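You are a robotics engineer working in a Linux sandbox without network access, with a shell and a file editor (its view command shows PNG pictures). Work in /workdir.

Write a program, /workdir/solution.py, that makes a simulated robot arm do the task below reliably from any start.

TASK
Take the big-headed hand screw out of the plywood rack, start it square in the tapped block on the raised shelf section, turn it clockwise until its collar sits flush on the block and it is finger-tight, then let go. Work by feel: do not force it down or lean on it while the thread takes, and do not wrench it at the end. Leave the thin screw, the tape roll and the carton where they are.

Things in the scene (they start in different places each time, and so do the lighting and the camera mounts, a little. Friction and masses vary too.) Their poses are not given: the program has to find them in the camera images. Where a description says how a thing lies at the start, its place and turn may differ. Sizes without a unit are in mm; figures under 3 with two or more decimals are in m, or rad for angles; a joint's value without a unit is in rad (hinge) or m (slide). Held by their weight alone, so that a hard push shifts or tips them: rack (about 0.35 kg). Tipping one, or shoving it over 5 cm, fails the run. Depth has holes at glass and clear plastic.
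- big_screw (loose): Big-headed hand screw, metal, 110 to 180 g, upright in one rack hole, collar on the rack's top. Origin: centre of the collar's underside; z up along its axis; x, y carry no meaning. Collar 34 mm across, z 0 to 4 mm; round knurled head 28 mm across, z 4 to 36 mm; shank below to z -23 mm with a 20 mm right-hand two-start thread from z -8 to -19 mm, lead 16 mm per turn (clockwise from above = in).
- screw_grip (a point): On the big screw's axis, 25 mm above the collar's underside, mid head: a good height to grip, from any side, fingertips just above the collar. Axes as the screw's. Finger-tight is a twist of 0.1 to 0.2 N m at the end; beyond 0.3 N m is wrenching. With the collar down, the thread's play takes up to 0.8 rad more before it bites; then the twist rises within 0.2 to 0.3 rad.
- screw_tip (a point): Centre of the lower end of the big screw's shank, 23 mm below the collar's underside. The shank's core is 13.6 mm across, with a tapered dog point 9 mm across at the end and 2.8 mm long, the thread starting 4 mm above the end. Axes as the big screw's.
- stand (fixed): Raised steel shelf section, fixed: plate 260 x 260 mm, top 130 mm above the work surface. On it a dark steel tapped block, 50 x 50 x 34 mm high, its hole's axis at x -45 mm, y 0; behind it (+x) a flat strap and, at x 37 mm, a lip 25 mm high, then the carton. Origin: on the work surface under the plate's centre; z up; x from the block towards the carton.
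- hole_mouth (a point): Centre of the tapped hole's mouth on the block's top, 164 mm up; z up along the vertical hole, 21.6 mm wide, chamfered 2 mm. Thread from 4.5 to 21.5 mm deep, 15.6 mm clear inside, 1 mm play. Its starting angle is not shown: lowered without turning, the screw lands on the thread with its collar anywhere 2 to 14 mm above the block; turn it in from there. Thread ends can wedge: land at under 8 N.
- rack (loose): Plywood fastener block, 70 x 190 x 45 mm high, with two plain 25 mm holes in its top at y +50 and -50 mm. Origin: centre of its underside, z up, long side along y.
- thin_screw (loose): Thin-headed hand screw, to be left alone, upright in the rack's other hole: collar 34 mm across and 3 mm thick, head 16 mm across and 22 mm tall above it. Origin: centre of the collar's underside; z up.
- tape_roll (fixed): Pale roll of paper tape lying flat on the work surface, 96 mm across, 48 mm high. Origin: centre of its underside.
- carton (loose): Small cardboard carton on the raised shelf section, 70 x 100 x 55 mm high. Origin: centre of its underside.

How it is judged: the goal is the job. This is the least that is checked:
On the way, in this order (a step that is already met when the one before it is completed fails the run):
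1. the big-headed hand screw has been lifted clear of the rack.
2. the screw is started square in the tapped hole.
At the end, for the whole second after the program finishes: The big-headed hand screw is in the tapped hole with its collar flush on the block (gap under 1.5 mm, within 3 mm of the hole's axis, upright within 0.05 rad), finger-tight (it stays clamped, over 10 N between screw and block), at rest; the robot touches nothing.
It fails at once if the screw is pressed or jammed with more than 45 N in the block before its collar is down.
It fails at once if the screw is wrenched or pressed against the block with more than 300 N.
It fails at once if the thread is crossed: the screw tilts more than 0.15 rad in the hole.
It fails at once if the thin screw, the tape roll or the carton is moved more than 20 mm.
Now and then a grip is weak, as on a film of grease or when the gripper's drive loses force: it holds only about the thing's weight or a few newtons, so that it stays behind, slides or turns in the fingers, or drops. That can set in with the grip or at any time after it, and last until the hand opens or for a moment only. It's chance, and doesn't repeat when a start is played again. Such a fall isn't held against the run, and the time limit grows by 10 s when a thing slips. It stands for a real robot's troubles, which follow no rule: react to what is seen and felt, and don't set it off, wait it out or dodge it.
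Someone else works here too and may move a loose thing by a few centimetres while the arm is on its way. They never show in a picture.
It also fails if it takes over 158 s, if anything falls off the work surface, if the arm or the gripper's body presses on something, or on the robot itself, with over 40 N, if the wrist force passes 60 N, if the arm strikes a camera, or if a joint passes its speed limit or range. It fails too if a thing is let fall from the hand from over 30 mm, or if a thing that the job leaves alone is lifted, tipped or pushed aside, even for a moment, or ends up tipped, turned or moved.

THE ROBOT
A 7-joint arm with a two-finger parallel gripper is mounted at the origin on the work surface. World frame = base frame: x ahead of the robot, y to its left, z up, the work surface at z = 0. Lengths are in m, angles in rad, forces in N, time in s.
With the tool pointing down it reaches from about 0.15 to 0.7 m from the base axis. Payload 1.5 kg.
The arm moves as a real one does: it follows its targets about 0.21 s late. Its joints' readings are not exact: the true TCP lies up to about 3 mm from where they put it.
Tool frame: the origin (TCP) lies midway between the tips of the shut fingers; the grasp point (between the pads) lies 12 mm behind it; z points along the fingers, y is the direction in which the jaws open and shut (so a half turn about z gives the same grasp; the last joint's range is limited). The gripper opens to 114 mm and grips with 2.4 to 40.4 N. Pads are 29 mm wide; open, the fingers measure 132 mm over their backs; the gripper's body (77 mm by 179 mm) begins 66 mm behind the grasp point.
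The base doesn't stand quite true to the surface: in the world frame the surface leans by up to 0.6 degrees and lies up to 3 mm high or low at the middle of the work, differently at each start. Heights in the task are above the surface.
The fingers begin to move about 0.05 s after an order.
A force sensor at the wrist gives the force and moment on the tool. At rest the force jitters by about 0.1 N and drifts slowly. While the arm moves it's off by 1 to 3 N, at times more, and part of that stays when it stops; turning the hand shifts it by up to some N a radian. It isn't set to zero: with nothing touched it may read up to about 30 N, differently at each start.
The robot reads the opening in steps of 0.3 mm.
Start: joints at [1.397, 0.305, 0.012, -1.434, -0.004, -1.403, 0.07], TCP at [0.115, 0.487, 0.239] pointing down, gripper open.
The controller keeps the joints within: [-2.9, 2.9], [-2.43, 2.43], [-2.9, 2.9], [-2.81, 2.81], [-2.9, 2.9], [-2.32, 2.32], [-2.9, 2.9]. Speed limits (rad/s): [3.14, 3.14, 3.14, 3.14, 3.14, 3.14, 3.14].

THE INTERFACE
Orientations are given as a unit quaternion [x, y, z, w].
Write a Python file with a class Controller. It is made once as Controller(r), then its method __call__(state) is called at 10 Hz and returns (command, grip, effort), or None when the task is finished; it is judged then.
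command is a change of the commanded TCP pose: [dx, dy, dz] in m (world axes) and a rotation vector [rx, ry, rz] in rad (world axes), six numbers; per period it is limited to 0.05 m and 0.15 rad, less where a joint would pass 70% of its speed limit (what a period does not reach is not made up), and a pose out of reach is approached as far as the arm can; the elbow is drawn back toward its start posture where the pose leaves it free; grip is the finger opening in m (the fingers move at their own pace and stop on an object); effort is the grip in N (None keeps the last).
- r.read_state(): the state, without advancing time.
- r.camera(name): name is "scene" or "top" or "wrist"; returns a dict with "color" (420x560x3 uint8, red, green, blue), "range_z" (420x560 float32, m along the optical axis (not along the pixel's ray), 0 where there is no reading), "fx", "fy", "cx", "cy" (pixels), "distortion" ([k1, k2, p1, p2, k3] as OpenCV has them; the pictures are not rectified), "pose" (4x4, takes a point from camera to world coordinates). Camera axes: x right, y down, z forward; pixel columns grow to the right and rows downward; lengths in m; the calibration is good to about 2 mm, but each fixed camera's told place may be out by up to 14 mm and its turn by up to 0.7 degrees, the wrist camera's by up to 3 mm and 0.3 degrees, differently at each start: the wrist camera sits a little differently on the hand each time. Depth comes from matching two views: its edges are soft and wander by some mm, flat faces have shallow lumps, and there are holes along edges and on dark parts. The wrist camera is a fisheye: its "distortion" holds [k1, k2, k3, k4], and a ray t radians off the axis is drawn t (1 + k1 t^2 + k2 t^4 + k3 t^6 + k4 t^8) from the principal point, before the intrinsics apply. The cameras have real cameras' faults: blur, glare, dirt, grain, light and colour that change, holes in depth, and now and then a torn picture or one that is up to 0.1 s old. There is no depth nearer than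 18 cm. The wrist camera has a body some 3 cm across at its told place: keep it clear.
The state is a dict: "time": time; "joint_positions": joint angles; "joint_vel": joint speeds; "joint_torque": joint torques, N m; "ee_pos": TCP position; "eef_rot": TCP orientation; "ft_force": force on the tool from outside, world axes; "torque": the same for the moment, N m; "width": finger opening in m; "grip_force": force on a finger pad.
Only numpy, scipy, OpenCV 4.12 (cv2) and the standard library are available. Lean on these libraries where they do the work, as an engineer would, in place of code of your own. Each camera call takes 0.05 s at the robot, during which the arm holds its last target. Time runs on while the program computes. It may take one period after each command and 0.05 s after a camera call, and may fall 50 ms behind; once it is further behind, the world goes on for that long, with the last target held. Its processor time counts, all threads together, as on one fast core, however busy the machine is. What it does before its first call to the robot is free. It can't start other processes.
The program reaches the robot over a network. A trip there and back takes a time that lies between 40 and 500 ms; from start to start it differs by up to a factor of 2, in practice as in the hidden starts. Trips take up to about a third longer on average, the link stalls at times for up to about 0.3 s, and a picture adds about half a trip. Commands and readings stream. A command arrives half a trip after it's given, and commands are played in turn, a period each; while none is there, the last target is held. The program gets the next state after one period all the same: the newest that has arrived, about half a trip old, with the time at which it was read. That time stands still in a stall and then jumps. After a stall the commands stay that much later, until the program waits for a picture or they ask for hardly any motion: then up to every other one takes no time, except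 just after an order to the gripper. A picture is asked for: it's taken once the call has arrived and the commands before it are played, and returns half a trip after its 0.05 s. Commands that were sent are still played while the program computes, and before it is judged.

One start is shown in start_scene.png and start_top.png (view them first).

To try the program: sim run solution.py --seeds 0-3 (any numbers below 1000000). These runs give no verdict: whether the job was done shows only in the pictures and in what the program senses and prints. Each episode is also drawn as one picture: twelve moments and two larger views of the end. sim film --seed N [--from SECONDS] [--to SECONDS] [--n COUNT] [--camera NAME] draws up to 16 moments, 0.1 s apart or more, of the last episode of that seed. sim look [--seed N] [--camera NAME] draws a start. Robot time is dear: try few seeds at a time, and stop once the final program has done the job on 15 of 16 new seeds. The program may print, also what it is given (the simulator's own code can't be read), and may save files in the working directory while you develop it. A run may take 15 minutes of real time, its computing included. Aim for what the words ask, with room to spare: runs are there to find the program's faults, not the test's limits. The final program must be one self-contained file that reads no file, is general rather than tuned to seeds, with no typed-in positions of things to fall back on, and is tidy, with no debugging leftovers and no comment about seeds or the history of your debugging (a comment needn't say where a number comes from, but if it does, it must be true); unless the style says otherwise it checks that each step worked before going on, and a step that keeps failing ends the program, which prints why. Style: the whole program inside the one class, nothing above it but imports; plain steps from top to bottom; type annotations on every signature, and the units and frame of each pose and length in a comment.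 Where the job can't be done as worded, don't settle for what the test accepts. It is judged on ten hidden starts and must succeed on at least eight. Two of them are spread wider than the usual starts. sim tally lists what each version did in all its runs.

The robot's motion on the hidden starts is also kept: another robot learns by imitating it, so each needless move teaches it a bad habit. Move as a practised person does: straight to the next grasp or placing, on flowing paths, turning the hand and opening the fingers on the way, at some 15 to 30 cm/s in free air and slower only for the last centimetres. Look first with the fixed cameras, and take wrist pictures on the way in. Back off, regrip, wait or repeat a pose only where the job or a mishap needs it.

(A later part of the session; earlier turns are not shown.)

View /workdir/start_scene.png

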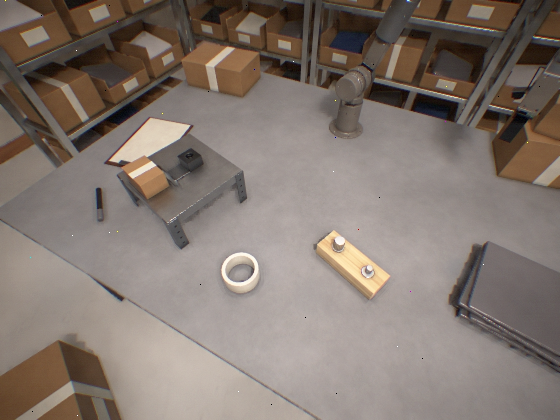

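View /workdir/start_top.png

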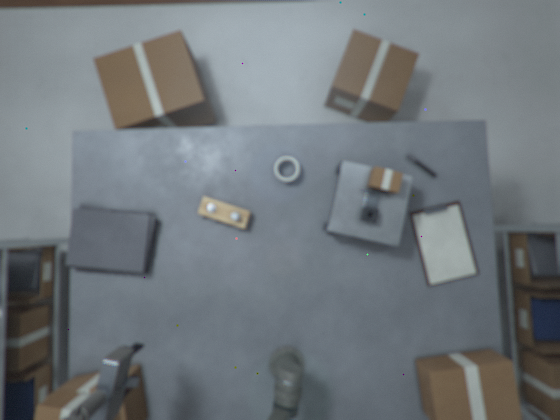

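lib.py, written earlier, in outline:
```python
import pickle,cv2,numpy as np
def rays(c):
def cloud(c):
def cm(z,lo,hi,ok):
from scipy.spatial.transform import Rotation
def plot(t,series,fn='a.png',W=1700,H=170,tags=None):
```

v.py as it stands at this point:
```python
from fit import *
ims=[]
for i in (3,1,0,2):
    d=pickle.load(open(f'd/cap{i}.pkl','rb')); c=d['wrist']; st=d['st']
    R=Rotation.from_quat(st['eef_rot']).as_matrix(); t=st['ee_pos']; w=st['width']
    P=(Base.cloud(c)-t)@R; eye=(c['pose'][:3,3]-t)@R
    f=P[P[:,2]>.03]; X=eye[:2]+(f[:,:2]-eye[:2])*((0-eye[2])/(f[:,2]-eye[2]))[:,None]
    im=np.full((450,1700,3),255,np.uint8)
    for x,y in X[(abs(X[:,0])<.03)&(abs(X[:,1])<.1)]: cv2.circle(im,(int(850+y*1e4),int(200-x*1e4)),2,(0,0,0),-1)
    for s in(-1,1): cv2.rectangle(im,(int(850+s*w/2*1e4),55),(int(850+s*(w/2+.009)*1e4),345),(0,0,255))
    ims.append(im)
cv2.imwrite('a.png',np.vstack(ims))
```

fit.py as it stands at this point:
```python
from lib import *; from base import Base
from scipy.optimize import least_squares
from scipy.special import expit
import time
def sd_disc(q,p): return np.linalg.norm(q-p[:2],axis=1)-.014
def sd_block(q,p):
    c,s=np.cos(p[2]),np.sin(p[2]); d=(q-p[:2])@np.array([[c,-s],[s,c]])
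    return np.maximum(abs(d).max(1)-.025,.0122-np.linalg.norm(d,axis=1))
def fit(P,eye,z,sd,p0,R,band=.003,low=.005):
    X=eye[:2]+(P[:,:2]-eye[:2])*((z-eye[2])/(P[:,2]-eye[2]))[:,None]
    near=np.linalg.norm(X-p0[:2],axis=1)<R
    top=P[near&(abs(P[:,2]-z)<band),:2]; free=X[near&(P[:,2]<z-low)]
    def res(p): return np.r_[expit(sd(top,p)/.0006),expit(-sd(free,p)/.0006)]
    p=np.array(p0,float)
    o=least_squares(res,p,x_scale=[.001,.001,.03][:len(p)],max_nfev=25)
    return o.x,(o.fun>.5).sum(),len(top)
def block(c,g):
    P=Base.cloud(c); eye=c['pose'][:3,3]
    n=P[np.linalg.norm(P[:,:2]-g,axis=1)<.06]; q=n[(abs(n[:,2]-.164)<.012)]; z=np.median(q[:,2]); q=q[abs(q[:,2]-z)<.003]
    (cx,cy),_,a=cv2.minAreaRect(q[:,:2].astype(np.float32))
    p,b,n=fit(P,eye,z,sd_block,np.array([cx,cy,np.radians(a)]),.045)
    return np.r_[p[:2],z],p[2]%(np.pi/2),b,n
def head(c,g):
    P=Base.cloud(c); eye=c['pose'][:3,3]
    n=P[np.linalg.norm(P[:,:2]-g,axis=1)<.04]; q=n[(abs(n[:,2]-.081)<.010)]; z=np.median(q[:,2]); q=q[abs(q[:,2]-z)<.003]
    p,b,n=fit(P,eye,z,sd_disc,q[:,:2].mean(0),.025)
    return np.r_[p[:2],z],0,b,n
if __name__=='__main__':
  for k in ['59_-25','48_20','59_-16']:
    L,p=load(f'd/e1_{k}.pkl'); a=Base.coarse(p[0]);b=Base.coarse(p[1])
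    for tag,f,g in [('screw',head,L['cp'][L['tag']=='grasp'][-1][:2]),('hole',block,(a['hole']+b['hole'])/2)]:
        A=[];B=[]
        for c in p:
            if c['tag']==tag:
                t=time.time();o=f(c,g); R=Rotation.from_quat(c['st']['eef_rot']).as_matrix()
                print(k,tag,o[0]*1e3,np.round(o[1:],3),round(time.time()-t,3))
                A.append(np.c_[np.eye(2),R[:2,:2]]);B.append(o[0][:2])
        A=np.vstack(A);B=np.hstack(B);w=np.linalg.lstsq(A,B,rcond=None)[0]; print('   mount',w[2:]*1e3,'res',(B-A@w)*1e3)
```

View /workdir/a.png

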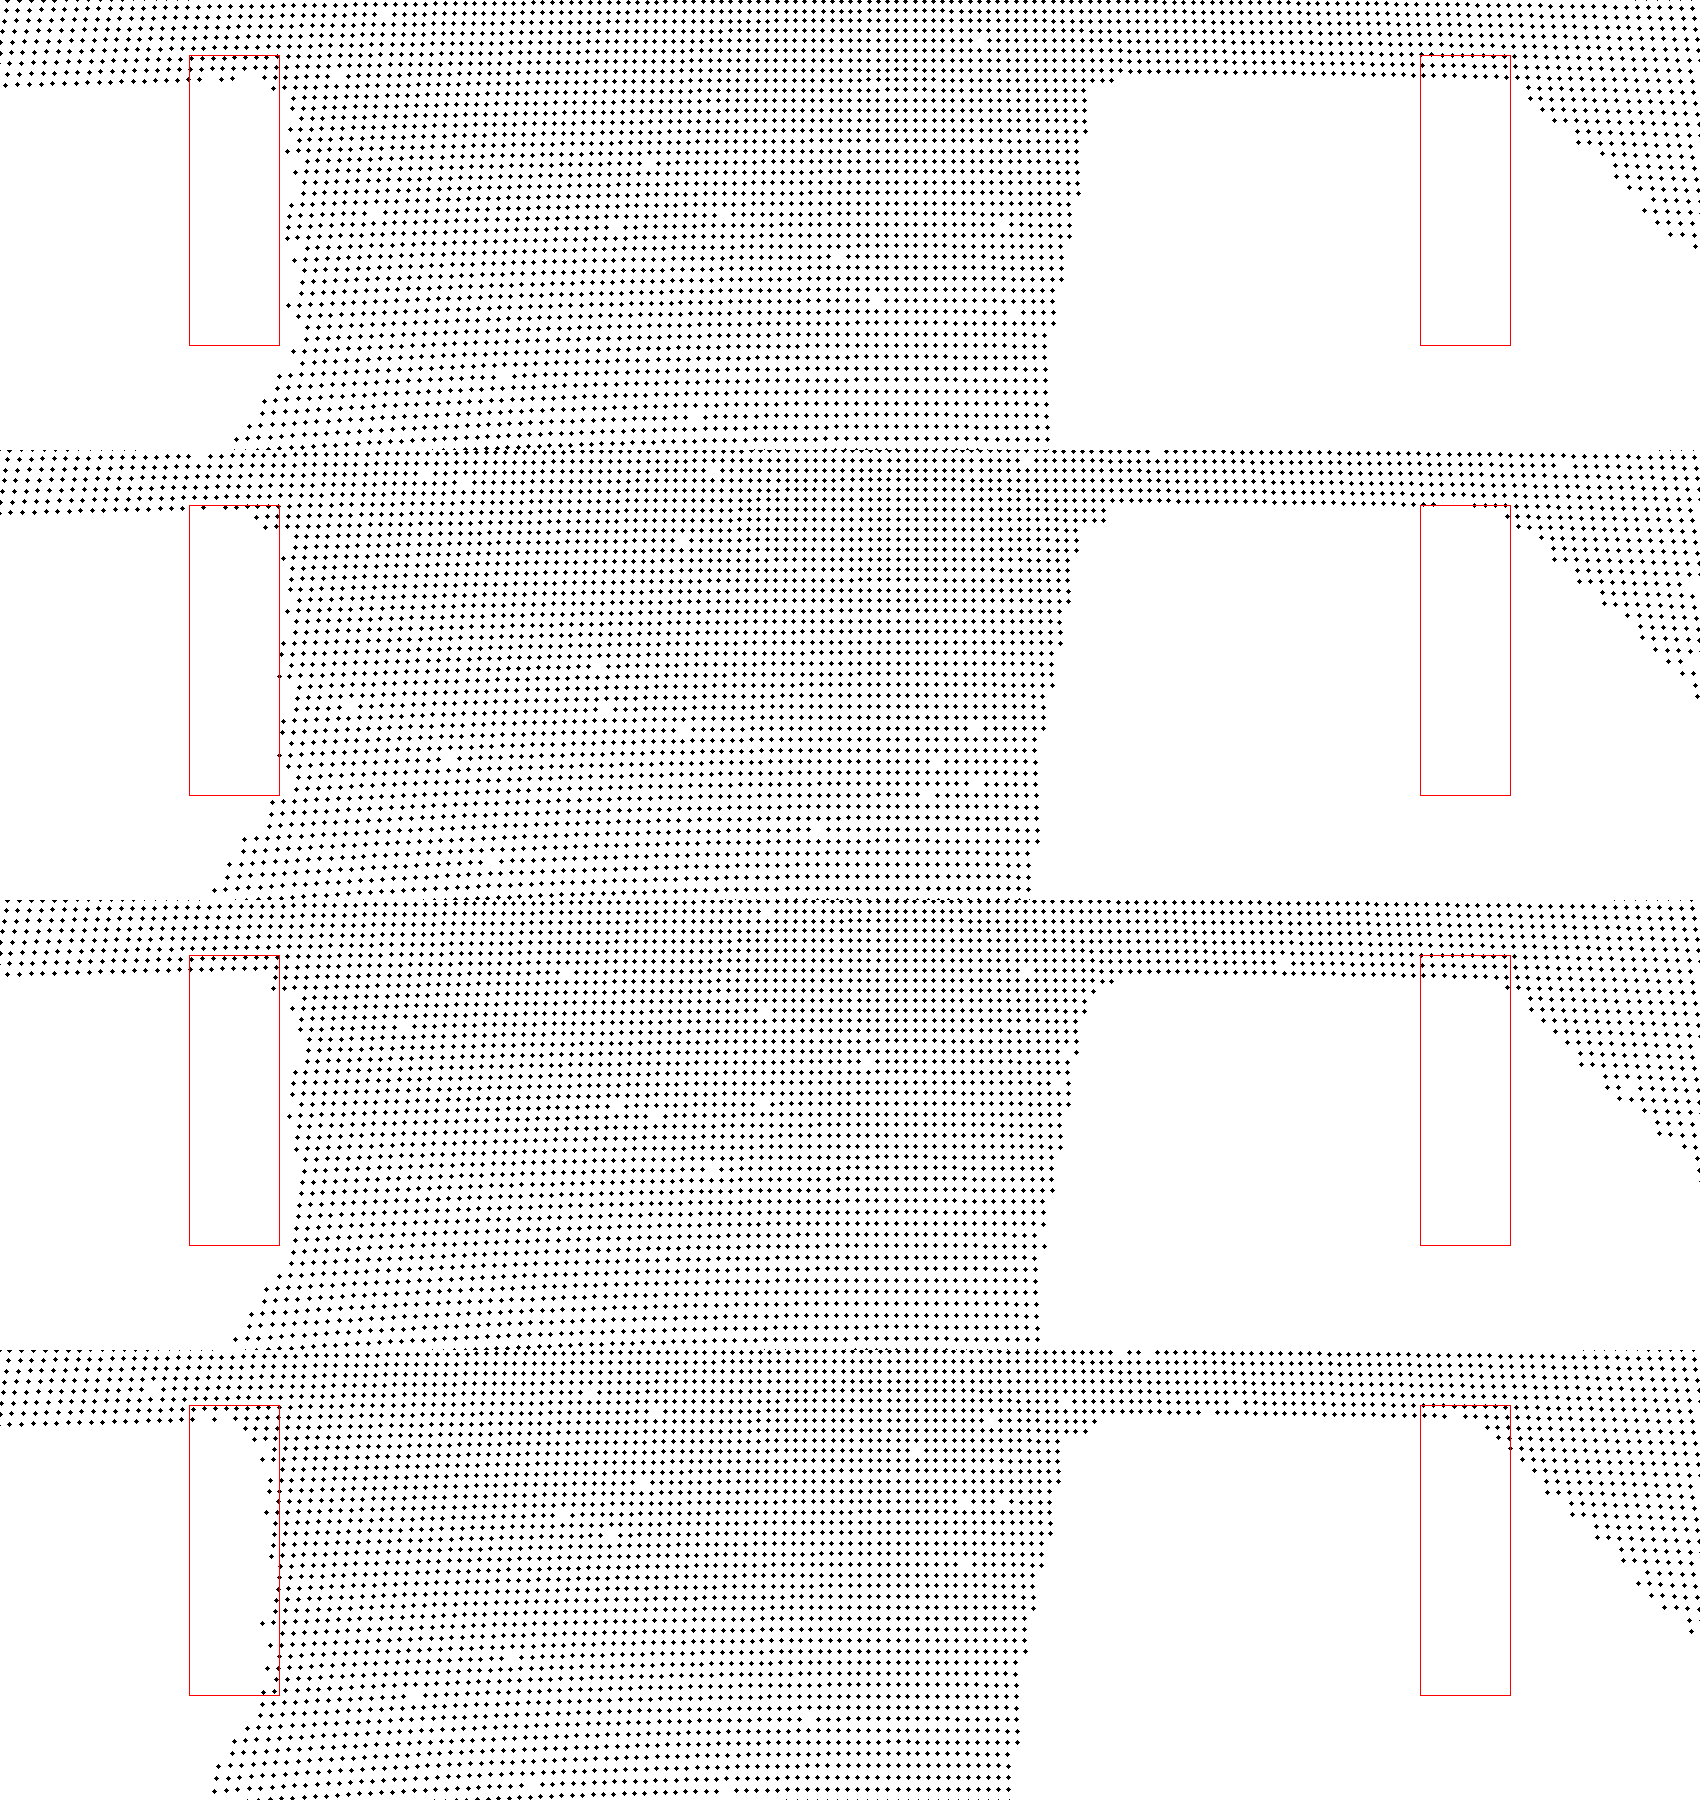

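```bash
cd /workdir; cat base.py > e2.py; sed -n '2,/^if __name/p' fit.py | grep -v '^if __name' >> e2.py; cat >> e2.py <<'E'
class Controller(Base):
    name='e2'
    def curve(s,pts,yaw,v=.28):
        from scipy.interpolate import BPoly
        pts=np.array([s.pos,*pts]); C=BPoly(pts[:,None],[0,1])(np.linspace(0,1,200))
        a=np.r_[0,np.cumsum(np.linalg.norm(np.diff(C,axis=0),axis=1))]; y0=s.yaw
        T=max(a[-1]/v,abs(yaw-y0)/1.2); n=int(np.ceil(T*10)); k=np.convolve(np.ones(n),np.hanning(9)[1:-1]); u=np.cumsum(k)/k.sum()
        for x in u: yield s.to(np.array([np.interp(x*a[-1],a,C[:,i]) for i in range(3)]),y0+x*(yaw-y0))
    def look(s):
        c=s.pic('wrist'); T=c['pose']@np.linalg.inv(s.mount); c=dict(c); P=c['pose'].copy(); P[:3,3]-=T[:3,:2]@s.merr; c['pose']=P
        return c,T
    def myaw(s,st=None):
        m=Rotation.from_quat((st or s.st)['eef_rot']).as_matrix(); return np.arctan2(m[1,0],m[0,0])
    def design(s,y):
        c,n=np.cos(y),np.sin(y); A=np.zeros((4,8)); A[0,:4]=1,0,c,-n; A[1,:4]=0,1,n,c; A[2,4]=1; A[3,5:]=1,c,n; return A
    def raw(s,st): return np.r_[st['ft_force'],st['torque'][2]]
    def feel(s): return s.raw(s.st)-s.design(s.myaw())@s.bias
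    def run(s):
        st=s.st
        a=s.coarse(s.pic('top')); b=s.coarse(s.pic('scene')); c=s.pic('wrist')
        T=np.eye(4); T[:3,:3]=Rotation.from_quat(st['eef_rot']).as_matrix(); T[:3,3]=st['ee_pos']; s.mount=np.linalg.inv(T)@c['pose']
        P=(s.cloud(c)-T[:3,3])@T[:3,:3]; eye=s.mount[:3,3]; f=P[P[:,2]>.03]; X=eye[:2]+(f[:,:2]-eye[:2])*((0-eye[2])/(f[:,2]-eye[2]))[:,None]
        X=X[abs(X[:,0])<.022]; w=st['width']/2
        fr=np.mean([X[abs(X[:,1]-y)<.0008,0].min() if 0 else X[(abs(X[:,1]-y)<.0008)&(X[:,0]>0),0].min() for y in (w,w+.002,w+.004,-w-.004,-w-.006,-w-.008)])
        inn=np.median([X[(abs(X[:,0]-x)<.0006)&(X[:,1]>-w-.01),1].min() for x in np.arange(-.012,.008,.001)])+w
        s.merr=np.array([fr-.0149,inn-.0017]); print('merr',s.merr)
        sc=(a['screw']+b['screw'])/2; ho=(a['hole']+b['hole'])/2; yaw=a['a']
        s.key='%d_%d'%(round(sc[0]*100),round(sc[1]*100)); s.grip=.07
        s.tag='go'
        yield from s.curve([[*sc,.24],[*sc,.24],[*sc,.135]],yaw); yield from s.wait(3)
        c,T=s.look(); g=head(c,sc)[0]; goal=g-[0,0,.022]; print('screw',g)
        s.pos=T[:3,3].copy(); s.tag='grasp'
        yield from s.curve([[*goal[:2],.11],[*goal[:2],.09],goal],yaw,v=.15); yield from s.wait(5)
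        print('grasp err',s.st['ee_pos']-goal)
        s.grip=0.;s.effort=15.
        yield from s.wait(7); s.tag='carry'; print('grasp err',s.st['ee_pos']-goal); i0=len(s.log)
        az=np.arctan2(ho[1],ho[0]); y=az+2.75; hv=[*(ho-.03*np.array([np.cos(y),np.sin(y)])),.235]
        yield from s.curve([[*goal[:2],.245],[*goal[:2],.245],hv],y); yield from s.wait(3)
        c,T=s.look(); h=block(c,ho)[0]
        P=(s.cloud(c)-T[:3,3])@T[:3,:3]; eye=(c['pose'][:3,3]-T[:3,3])@T[:3,:3]
        q=P[(np.hypot(P[:,0],P[:,1])<.026)&(P[:,2]<.035)]; z=np.median(q[:,2])
        e,bb,n=fit(P*[1,1,-1],eye*[1,1,-1],-z,lambda q,p:np.linalg.norm(q-p[:2],axis=1)-.017,np.zeros(2),.03,low=.02)
        seat=h[2]+z+.003; print('hole',h,'collar',e,z,n,'seat',seat)
        def ecc(y): return np.array([np.cos(y)*e[0]+np.sin(y)*e[1],np.sin(y)*e[0]-np.cos(y)*e[1]])
        fr=[l for l in s.log if l['tag']=='go']+s.log[i0+8:]
        A=np.vstack([s.design(s.myaw(l)) for l in fr]); B=np.hstack([s.raw(l) for l in fr]); s.bias=np.linalg.lstsq(A,B,rcond=None)[0]
        s.bias[4]=np.mean([l['ft_force'][2] for l in s.log[i0+8:]])
        s.pos=T[:3,3].copy(); s.tag='down'; xy=h[:2]-ecc(y)
        yield from s.curve([[*xy,seat+.035],[*xy,seat+.026]],y,v=.1); yield from s.wait(3)
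        s.tag='land'
        while True:
            F=s.feel(); p=s.st['ee_pos']; gap=p[2]-seat; d=np.zeros(3)
            d[:2]=.12*(xy-p[:2]); xy=xy+.00005*F[:2]*(np.linalg.norm(F[:2])>1)
            d[2]=-.0007 if gap>.019 else -.0003
            if F[2]>2 or gap<-.003: break
            yield s.to(s.pos+d,y)
        print('landed',gap,F,s.st['time']); s.tag='turn'
        for i in range(400):
            F=s.feel(); p=s.st['ee_pos']; gap=p[2]-seat; d=np.zeros(3)
            if F[3]>.12 or F[2]>25 or s.st['joint_positions'][6]>2.7: break
            w=min(.06 if gap>.0015 else .02,i*.01)
            d[:2]=.00005*F[:2]+ecc(s.yaw)-ecc(s.yaw-w)
            d[2]=-w*.00255*(gap>.0012)+.00004*(F[2]-2.5)
            yield s.to(s.pos+d,s.yaw-w)
        print('end',gap,F,s.st['time']); s.tag='hold'
        yield from s.wait(10); s.tag='open'; s.grip=.05
        yield from s.wait(10); s.tag='up'
        yield from s.curve([s.pos+[0,0,.06]],s.yaw,v=.1); yield from s.wait(3); s.look()
        s.log[0]['x']=0; s.pics.append(dict(bias=s.bias,seat=seat,h=h,e=e)); del s.log[0]['x']
E
sed -i 's/^import time$//' e2.py; sim run e2.py --seeds 1-2
cat > p.py <<'E'
from lib import *; import sys
L,p=load(sys.argv[1]); x=p[-1]; b=x['bias']; y=L['yaw']; c,n=np.cos(y),np.sin(y)
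F=L['ft_force']-np.c_[b[0]+c*b[2]-n*b[3],b[1]+n*b[2]+c*b[3],b[4]+0*c]; tz=L['torque'][:,2]-b[5]-b[6]*c-b[7]*n
i=np.nonzero(L['tag']=='land')[0][0]; j=np.nonzero(L['tag']=='up')[0][0]+5; s=slice(i,j)
plot(L['time'][s],{'Fxy':F[s,:2],'Fz':F[s,2],'Tz':tz[s],'gap':np.c_[L['ee_pos'][s,2],L['cp'][s,2]]*1e3-x['seat']*1e3,'xy':(np.c_[L['ee_pos'][s,:2],L['cp'][s,:2]]-np.tile(x['h'][:2],2))*1e3,'yaw':np.c_[y[s],L['cy'][s]],'tilt':L['R'][s,:2,2],'gf':L['grip_force'][s]},sys.argv[2],tags=list(L['tag'][s]),H=190)
E
python3 p.py d/e2_48_20.pkl a.png; python3 p.py d/e2_59_-16.pkl b.png
```

```text
seed 1: ran (34.68 s, 0.12 s of it while the program computed)
  peaks (forces smoothed over 0.04 s; joint_speed as a share of its limit): {'wrist_N': 16.97, 'joint_speed': 0.29}
  printed:
    merr [-0.00183866 -0.00275785]
    screw [0.48515751 0.19602622 0.07896434]
    grasp err [ 6.65059166e-04 -1.58831310e-05  1.58661322e-04]
    grasp err [ 0.0005364  -0.00022794 -0.00230501]
    hole [ 0.4795614  -0.31159624  0.16227331] collar [-0.00062684 -0.00067319] 0.010908311933108338 13 seat 0.17618162059018502
    landed 0.005242199117508561 [-0.43771551  0.62339025  2.04201156  0.00353473] 17.8833
    end -0.002208436351729709 [ 3.90833019 -0.72524019  1.18919377  0.13400099] 29.125
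    48_20
seed 2: ran (30.93 s, 0.12 s of it while the program computed)
  peaks (forces smoothed over 0.04 s; joint_speed as a share of its limit): {'wrist_N': 14.42, 'joint_speed': 0.25}
  printed:
    merr [-0.00214056  0.00010856]
    screw [ 0.59205762 -0.16257366  0.07678525]
    grasp err [-0.00094624 -0.00275933  0.00045108]
    grasp err [-0.00155972 -0.002652   -0.00344719]
    hole [0.57941522 0.24311199 0.16242755] collar [ 0.00289329 -0.00033921] 0.008126983287508318 52 seat 0.17355453134200402
    landed 0.005479845191098204 [-0.09289729  0.5228225   2.20393549  0.00296358] 18.9
    end 0.001214538243621971 [  0.24376151   0.20867505 -13.97340331   0.12439591] 25.3
    59_-16
seed 1 drawn, picture: /workdir/pics/film_9_1.png
seed 2 drawn, picture: /workdir/pics/film_9_2.png
2 run
```

View /workdir/a.png

View /workdir/b.png

View /workdir/pics/film_9_2.png

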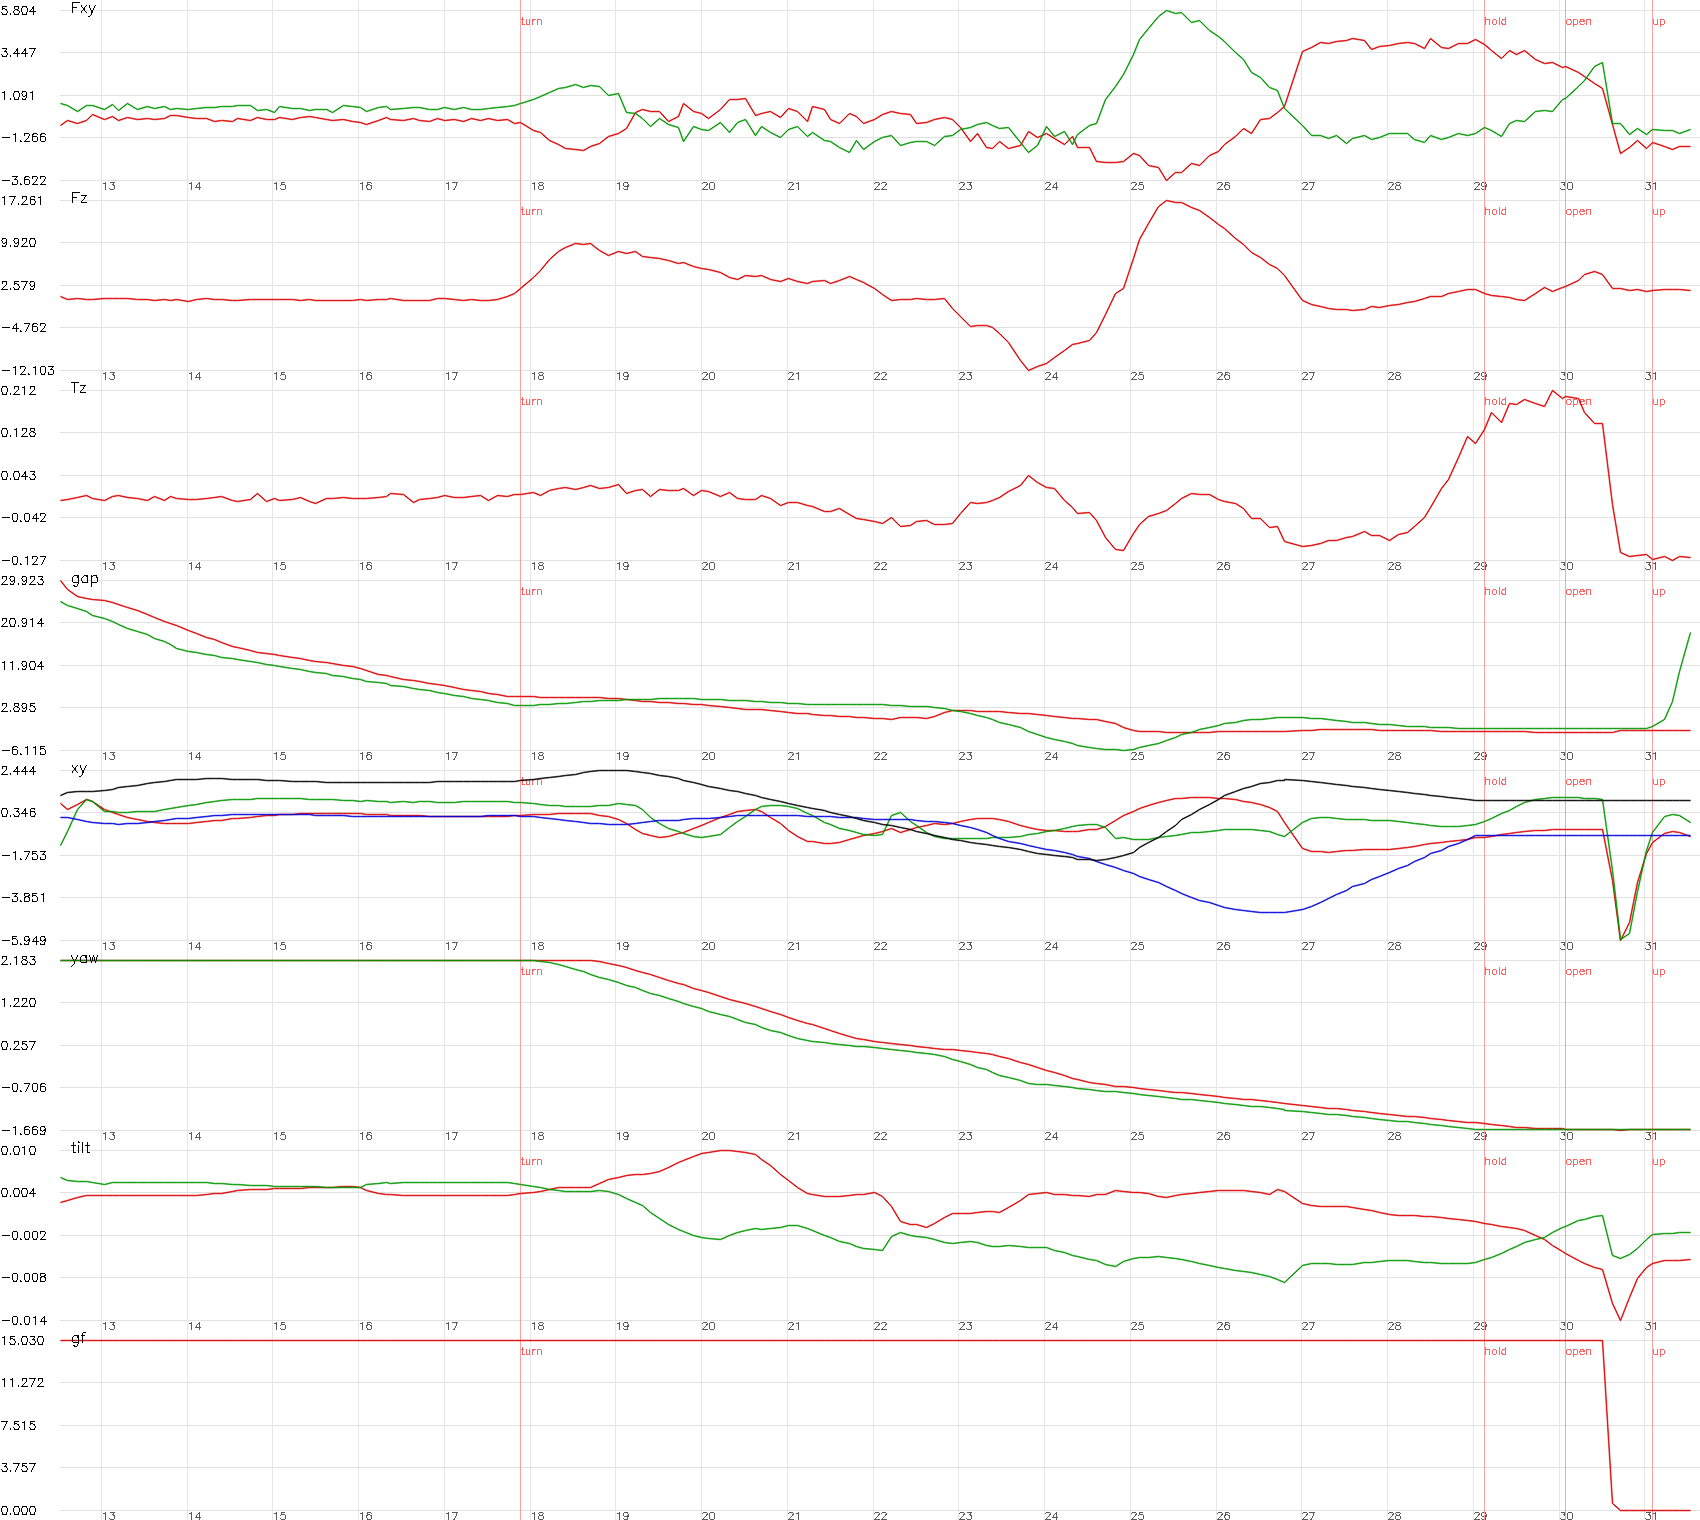

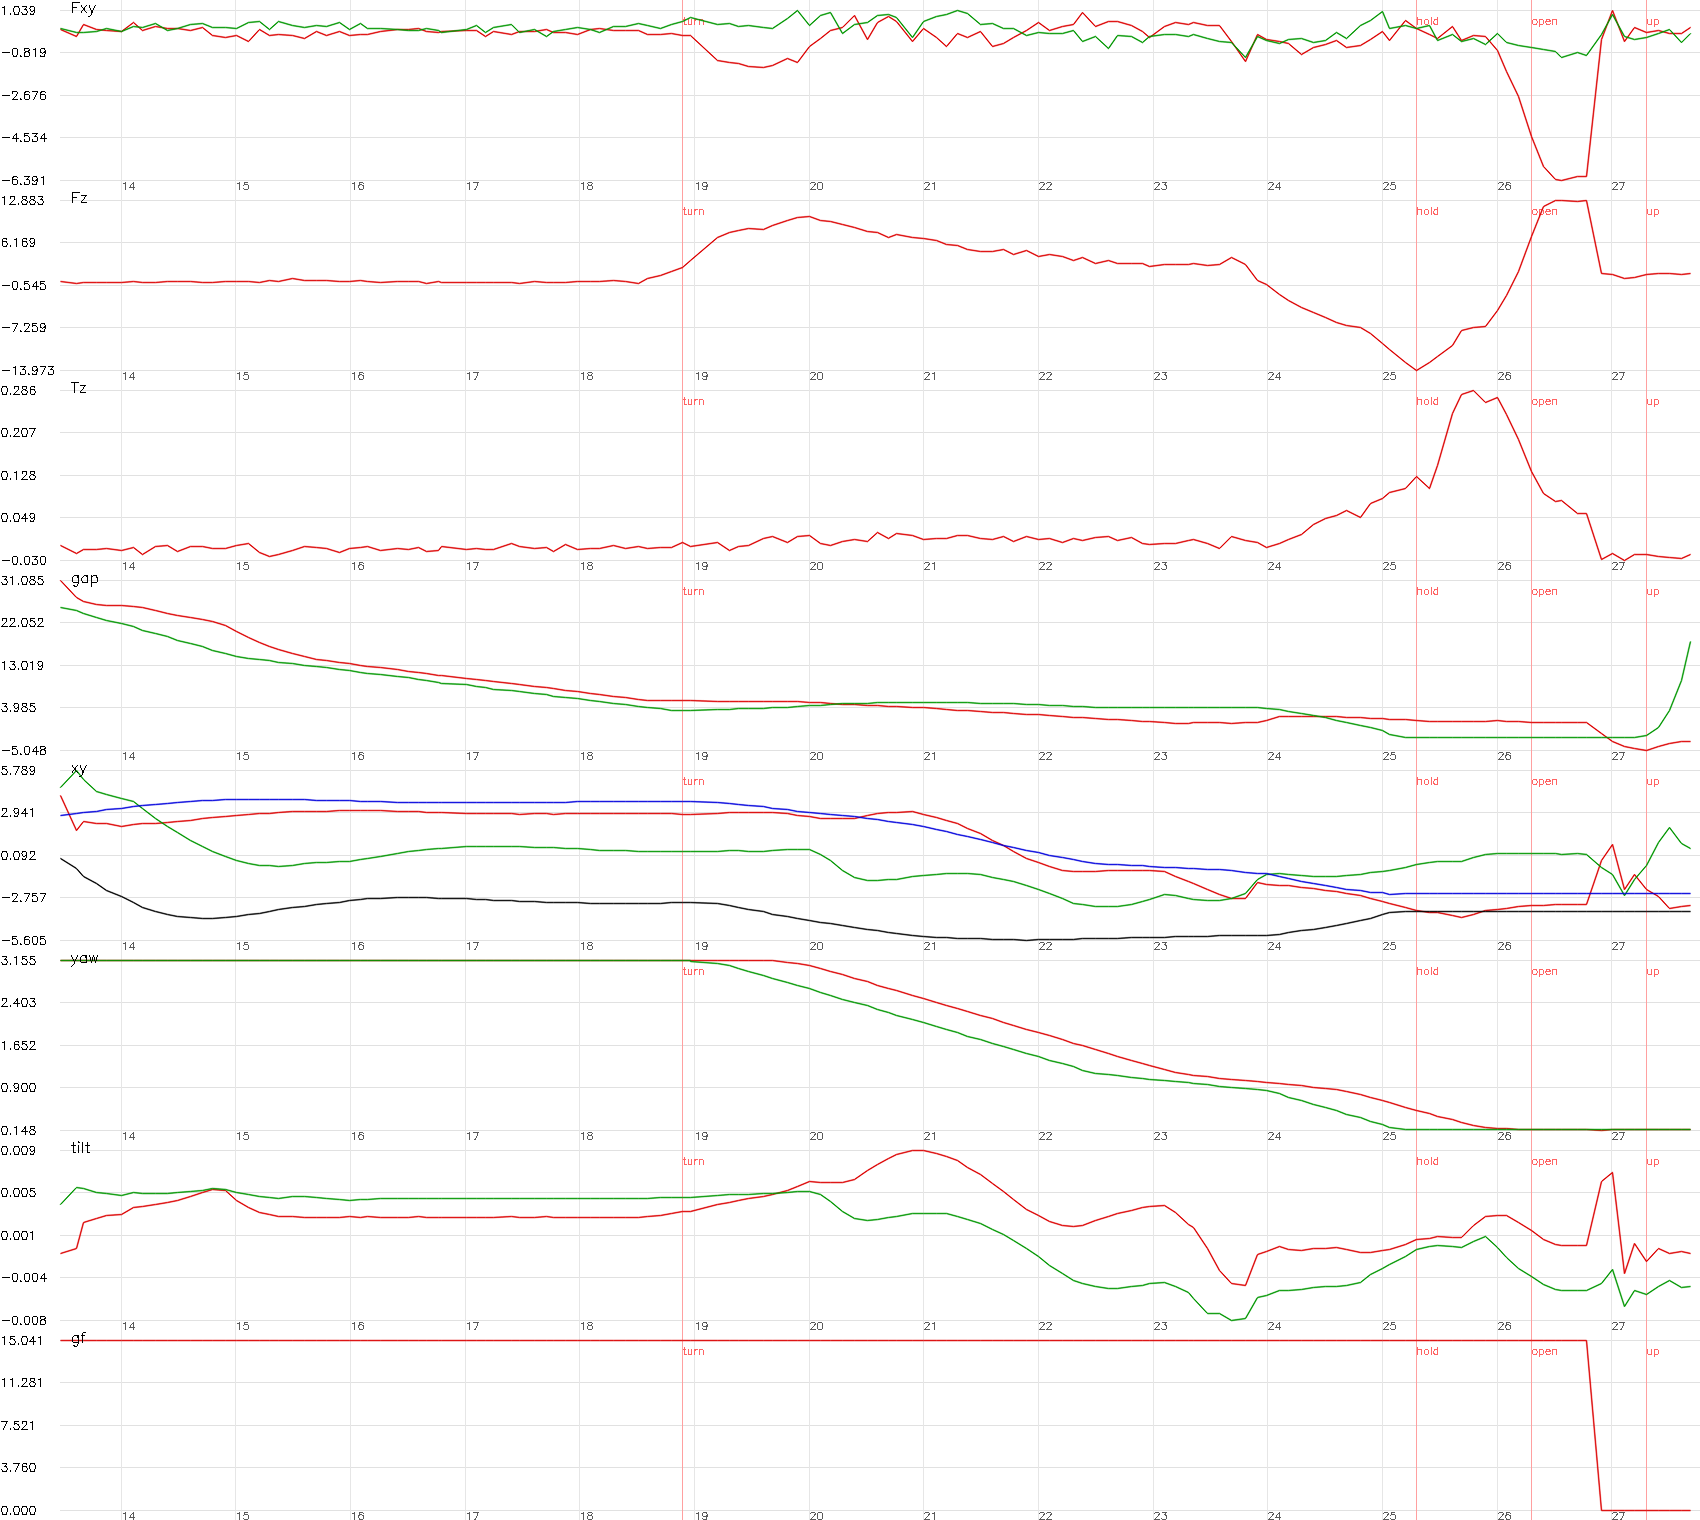

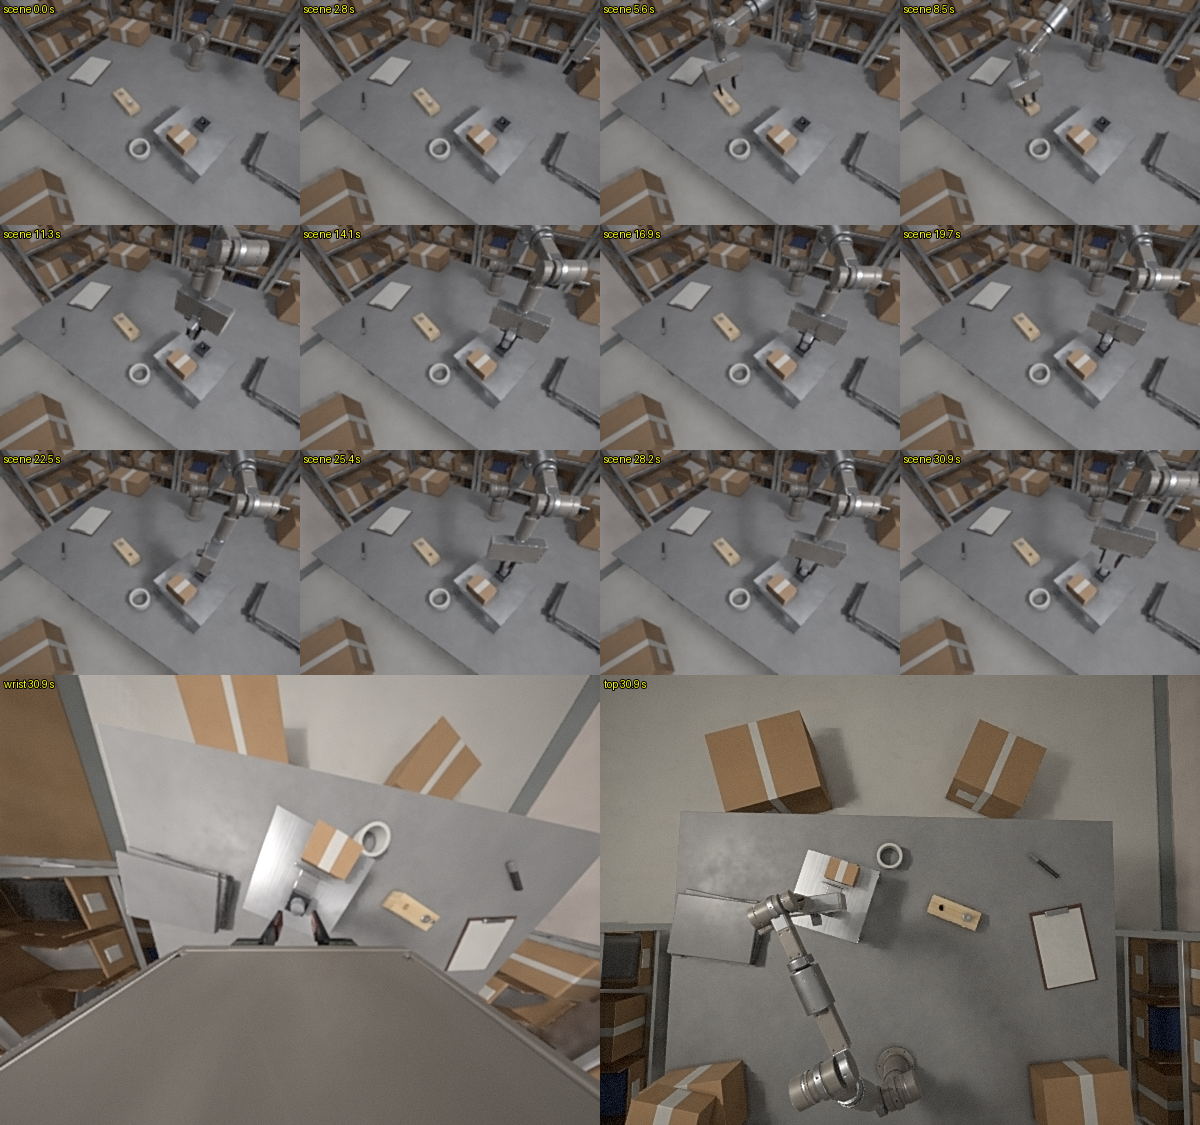

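```bash
cd /workdir; cat > v.py <<'E'
from lib import *
for k in ['e1_59_-25','e1_48_20','e1_59_-16']:
    L,p=load(f'd/{k}.pkl'); t=L['time']
    off=np.array([.115,.487,.239])-L['ee_pos'][0]
    for i in np.nonzero(np.diff(t)>.5)[0][1:8:2]:
        print(k,L['tag'][i],t[i])
        for j in range(i-3,i+3): print('   %.2f'%t[j],((L['ee_pos'][j]-L['cp'][i]-off)*1e3).round(1),L['R'][j,:2,2].round(4))
for k in ['e2_48_20','e2_59_-16']:
    L,p=load(f'd/{k}.pkl'); t=L['time']; i=np.nonzero(L['tag']=='grasp')[0]; off=np.array([.115,.487,.239])-L['ee_pos'][0]
    print(k,[round(c['st']['time'],2) for c in p[:-1]])
    for j in range(i[0]-6,i[0]+3): print('   %.2f'%t[j],L['tag'][j],((L['ee_pos'][j]-L['cp'][i[0]-1]-off)*1e3).round(1))
    print('pic',((p[3]['pose']@np.linalg.inv(p[2]['pose']))[:3]@np.r_[L['ee_pos'][0],1]-L['cp'][i[0]-1]-off)*1e3)
    for j in range(i[-1]-17,i[-1]+6): print('   %.2f'%t[j],L['tag'][j],((L['ee_pos'][j]-L['cp'][i[-1]])*1e3).round(1),((L['cp'][j]-L['cp'][i[-1]])*1e3).round(1),L['width'][j].round(4),(L['ft_force'][j]-L['ft_force'][i[0]]).round(1))
E
python3 v.py
```

```text
e1_59_-25 go 6.1333
   5.84 [-21.9  27.8   6.3] [ 0.0048 -0.0029]
   5.94 [-16.4  17.9   6.7] [ 0.0048 -0.0029]
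   6.05 [-11.9   8.7   7. ] [ 0.0047 -0.0031]
   6.13 [-8.7  4.   7.2] [ 0.0044 -0.0033]
   6.93 [0.9 0.5 4.5] [ 0.0027 -0.0018]
   7.03 [0.7 0.  4.5] [ 0.0027 -0.0018]
e1_59_-25 screw 15.2917
   14.97 [-2.8 -2.6 -0.4] [-0.0015 -0.0002]
   15.11 [-3.1 -2.8 -0.5] [-0.0017  0.0001]
   15.21 [-3.3 -2.5 -0.6] [-0.002   0.0012]
   15.29 [-3.  -1.9 -0.8] [-0.0011  0.0018]
   16.07 [-0.1 -0.4  0.5] [0.0049 0.0015]
   16.17 [-0.1 -0.4  0. ] [0.0044 0.0018]
e1_59_-25 grasp 20.2167
   19.93 [-4.6 -1.4 29.2] [ 0.0038 -0.002 ]
   20.02 [-3.4 -1.5 19.4] [ 0.0035 -0.0019]
   20.11 [-2.5 -1.5 12.3] [ 0.0033 -0.0018]
   20.22 [-1.4 -1.   5.5] [ 0.0032 -0.0016]
   20.95 [ 0.3  0.6 -0.4] [ 0.0041 -0.002 ]
   21.08 [ 0.2  0.3 -0.4] [ 0.0041 -0.002 ]
e1_59_-25 hole 27.9083
   27.57 [-27.7  -0.4   4.7] [-0.0001  0.0029]
   27.73 [-18.7  -1.2   3. ] [-0.0003  0.0029]
   27.82 [-12.6  -0.8   1.7] [-0.0012  0.0035]
   27.91 [-7.5 -0.1  0.6] [-0.0002  0.0051]
   28.95 [ 0.  -0.1 -0.5] [0.0015 0.0042]
   29.05 [ 0.  -0.2 -0.5] [0.0015 0.0042]
e1_48_20 go 3.9083
   3.62 [-35.5  20.4   3.7] [0.0054 0.0002]
   3.71 [-26.4  13.7   4.6] [0.0047 0.0018]
   3.82 [-16.1   5.5   5.6] [0.0047 0.0017]
   3.91 [-9.5  1.6  6. ] [0.0042 0.0026]
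   4.59 [-1.2  0.2  5.2] [0.0021 0.0021]
   4.69 [-1.1  0.7  5.2] [0.0027 0.0023]
e1_48_20 screw 12.8917
   12.59 [-0.  -0.6 -0.4] [0.001  0.0061]
   12.66 [-0.1 -0.8 -0.4] [0.0007 0.0059]
   12.80 [-0.8 -1.3 -0.5] [-0.0004  0.0054]
   12.89 [-1.3 -1.5 -0.6] [-0.001  0.005]
   13.60 [-0.2 -0.3 -0.4] [-0.0002  0.006 ]
   13.72 [-0.2 -0.4 -0.5] [-0.0003  0.006 ]
e1_48_20 grasp 17.6833
   17.38 [-1.3  1.9 23.9] [0.0053 0.0028]
   17.48 [-0.9  1.  14.7] [0.0049 0.0027]
   17.55 [-0.7  0.4  9. ] [0.0047 0.0028]
   17.68 [-0.4 -0.1  2.8] [0.0046 0.0031]
   18.34 [-0.1 -0.3 -0.5] [0.0051 0.0036]
   18.45 [-0.1 -0.3 -0.5] [0.0051 0.0035]
e1_48_20 hole 25.2
   24.90 [-7.8 11.8  1.9] [0.0032 0.0052]
   25.02 [-3.6  5.4  0.5] [0.0032 0.0049]
   25.10 [-1.5  2.5 -0.1] [0.0045 0.0042]
   25.20 [ 0.5  0.1 -0.4] [0.0071 0.0028]
   25.93 [ 0.5 -0.6 -0.8] [0.0028 0.0055]
   26.03 [ 0.6 -0.6 -0.8] [0.003  0.0054]
e1_59_-16 go 5.6333
   5.33 [-20.8  21.9   6.2] [ 0.0045 -0.0042]
   5.44 [-14.5  12.1   6.6] [ 0.0044 -0.0042]
   5.53 [-10.3   5.5   6.8] [ 0.0045 -0.005 ]
   5.63 [-5.5  2.1  6.4] [ 0.0042 -0.004 ]
   6.32 [0.9 0.6 4.2] [ 0.0015 -0.0039]
   6.41 [0.9 0.1 4.1] [ 0.0015 -0.0039]
e1_59_-16 screw 14.625
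   14.32 [-1.4 -3.1 -0.4] [ 0.0035 -0.0026]
   14.43 [-1.8 -3.1 -0.5] [ 0.0029 -0.0019]
   14.50 [-2.1 -2.5 -0.7] [ 0.0023 -0.001 ]
   14.62 [-2.5 -1.2 -0.9] [ 0.0011 -0.    ]
   15.29 [-0.   0.7  0.1] [0.0055 0.0013]
   15.38 [ 0.4  1.6 -0.1] [0.0057 0.0024]
e1_59_-16 grasp 19.425
   19.13 [ 0.2  1.9 26. ] [ 0.0035 -0.004 ]
   19.24 [-0.   1.1 15.7] [ 0.0028 -0.0039]
   19.32 [-0.2  0.5  9.2] [ 0.0025 -0.0038]
   19.43 [-0.3  0.1  4.6] [ 0.0025 -0.0038]
   20.21 [-0.1 -0.4 -0.5] [ 0.0031 -0.0039]
   20.33 [-0.1 -0.4 -0.6] [ 0.0031 -0.0039]
e1_59_-16 hole 27.3083
   27.02 [-16.9  -0.7   2.5] [0.002  0.0047]
   27.12 [-10.5  -0.5   1.1] [0.0017 0.005 ]
   27.21 [-5.  -0.2  0.1] [0.0037 0.0059]
   27.31 [-1.7 -0.4 -0.4] [0.0039 0.0046]
   28.05 [-0.2  0.9 -0.4] [0.0024 0.0056]
   28.14 [-0.1  0.4 -0.5] [0.0025 0.0052]
e2_48_20 [0.37, 0.9, 1.56, 4.95, 11.22, 33.21]
   3.75 go [-79.8  57.5  97.3]
   3.85 go [-59.8  42.   93.2]
   3.94 go [-40.4  27.   86.3]
   4.05 go [-18.9  10.1  72.1]
   4.17 go [-5.7  2.2 51.9]
   4.25 go [-1.7 -1.2 36.6]
   4.35 grasp [ 0.2 -2.8 21.9]
   5.04 grasp [-0.6  0.4 -0.3]
   5.14 grasp [-0.4  0.  -0.4]
pic [-0.8389 -0.2275  1.1571]
   5.53 grasp [-1.9  7.5 79.4] [-0.1  0.2 28. ] 0.0701 [-0.4  0.4  0.1]
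   5.64 grasp [-1.6  7.  77.2] [-0.   0.  16.5] 0.0701 [-0.3  0.5 -0.1]
   5.73 grasp [-1.2  6.  73.2] [-0.   0.   7.9] 0.0701 [-0.7  0.9  0.1]
   5.84 grasp [-0.8  4.6 66.8] [-0.   0.   2.7] 0.0701 [-0.3  0.4  0.3]
   5.94 grasp [-0.2  3.2 58.4] [-0.   0.   0.5] 0.0701 [-0.8  0.4 -0.1]
   6.03 grasp [ 0.2  1.9 48.3] [0. 0. 0.] 0.0701 [-0.6 -0.2  0.7]
   6.12 grasp [ 0.5  0.9 37.2] [0. 0. 0.] 0.0701 [-0.4  0.7 -0.1]
   6.22 grasp [ 0.6  0.2 26.2] [0. 0. 0.] 0.0701 [-0.6  1.   0.5]
   6.35 grasp [ 0.6 -0.1 12.9] [0. 0. 0.] 0.0701 [-0.9  0.3 -0.7]
   6.44 grasp [ 0.5 -0.1  6.5] [0. 0. 0.] 0.0701 [-0.2  0.5 -0.4]
   6.49 grasp [0.5 0.  4. ] [0. 0. 0.] 0.0701 [-0.4  0.1 -0.6]
   6.63 grasp [ 0.7 -0.   0.2] [0. 0. 0.] 0.0701 [-0.4  0.3 -0.1]
   6.74 grasp [ 0.8 -0.  -0.9] [0. 0. 0.] 0.0701 [-0.5  0.2  0.1]
   6.83 grasp [ 0.8 -0.  -1.2] [0. 0. 0.] 0.0701 [-0.6  0.4  0. ]
   6.93 grasp [ 0.7 -0.1 -1.5] [0. 0. 0.] 0.0701 [-0.7  0.5 -0.1]
   7.02 grasp [ 0.7 -0.1 -1.7] [0. 0. 0.] 0.0701 [-0.4  0.4  0.1]
   7.14 grasp [ 0.6 -0.2 -1.9] [0. 0. 0.] 0.0655 [-0.5  0.4 -0. ]
   7.22 grasp [ 0.6 -0.2 -2.1] [0. 0. 0.] 0.0569 [-0.5  0.2 -0.1]
   7.33 carry [ 0.5 -0.2 -2.3] [ 0. -0.  1.] 0.0447 [-0.6  0.4 -0. ]
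   7.44 carry [ 0.5 -0.2 -2.5] [ 0.  -0.   5.4] 0.0326 [-0.7  0.3  0.1]
   7.54 carry [ 0.4 -0.3 -2.6] [ 0.  -0.  15.6] 0.0276 [-0.9  0.3  1.1]
   7.63 carry [ 0.4 -0.3 -2.6] [ 0.  -0.1 32.5] 0.0276 [-1.1  0.5  2. ]
   7.74 carry [ 0.4 -0.3 -2.6] [ 0.  -0.7 55.3] 0.0276 [-1.3  0.3  3.3]
e2_59_-16 [0.38, 0.98, 1.59, 6.15, 12.05, 29.47]
   5.00 go [-62.4  80.5  93.5]
   5.07 go [-51.4  65.8  90.6]
   5.17 go [-34.1  42.4  83.3]
   5.30 go [-18.2  18.1  67.3]
   5.41 go [-10.2   4.2  48.3]
   5.51 go [-3.6 -0.5 32.6]
   5.60 grasp [-1.8 -2.6 20.1]
   6.28 grasp [-0.2  0.  -2.1]
   6.37 grasp [-0.3 -0.2 -2.2]
pic [0.7885 2.418  0.5026]
   6.79 grasp [ 3.1  3.7 79. ] [ 0.1  0.2 27.9] 0.0701 [ 0.4 -0.3 -0.1]
   6.89 grasp [ 2.9  3.2 77.3] [ 0.   0.  16.4] 0.0701 [ 0.4 -0.4  0.6]
   6.99 grasp [ 2.3  2.2 73.4] [0.  0.  7.8] 0.0701 [ 0.2 -0.8  0.2]
   7.09 grasp [ 1.8  0.8 67.9] [0.  0.  2.7] 0.0701 [ 0.1 -0.4  0.1]
   7.19 grasp [ 0.9 -0.7 59.7] [0.  0.  0.5] 0.0701 [ 0.5 -0.5  0.4]
   7.26 grasp [ 0.2 -1.4 51.5] [0. 0. 0.] 0.0701 [ 0.1 -0.9  0.5]
   7.37 grasp [-0.6 -2.1 36.9] [0. 0. 0.] 0.0701 [-0.4 -0.3  0. ]
   7.49 grasp [-1.  -2.4 22. ] [0. 0. 0.] 0.0701 [ 0.4 -0.5 -0.1]
   7.59 grasp [-1.1 -2.6 12.8] [0. 0. 0.] 0.0701 [ 0.4 -0.7  0.3]
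   7.69 grasp [-1.1 -2.7  6.2] [0. 0. 0.] 0.0701 [-0.  -0.5 -0.4]
   7.75 grasp [-1.1 -2.7  3.6] [0. 0. 0.] 0.0701 [ 0.1 -0.5 -0.7]
   7.89 grasp [-0.9 -2.8  0.5] [0. 0. 0.] 0.0701 [-0.  -0.8 -0.2]
   7.99 grasp [-0.9 -2.8 -0.4] [0. 0. 0.] 0.0701 [-0.1 -0.4  0. ]
   8.05 grasp [-1.  -2.8 -0.9] [0. 0. 0.] 0.0701 [ 0.1 -0.4  0.1]
   8.19 grasp [-1.1 -2.8 -1.8] [0. 0. 0.] 0.0701 [ 0.3 -0.5 -0.1]
   8.29 grasp [-1.2 -2.7 -2.3] [0. 0. 0.] 0.0701 [-0.  -0.3 -0.1]
   8.36 grasp [-1.3 -2.7 -2.7] [0. 0. 0.] 0.0661 [-0.1 -0.4 -0.1]
   8.49 grasp [-1.5 -2.7 -3.3] [0. 0. 0.] 0.0523 [ 0.4 -0.7 -0.1]
   8.59 carry [-1.6 -2.7 -3.4] [0. 0. 1.] 0.0411 [ 0.2 -0.6 -0.4]
   8.69 carry [-1.3 -2.7 -2.7] [0.  0.  5.4] 0.0296 [ 0.1 -0.6 -0.2]
   8.79 carry [-0.4 -2.8 -2.5] [ 0.   0.  15.7] 0.0276 [ 0.2 -0.6 -1.2]
   8.83 carry [-0.9 -2.7 -2.3] [ 0.   0.1 32.8] 0.0276 [ 0.  -0.7 -1.3]
   8.97 carry [-1.4 -2.6 -1.7] [ 0.   0.5 55.7] 0.0276 [ 0.1 -0.5 -1.6]
```

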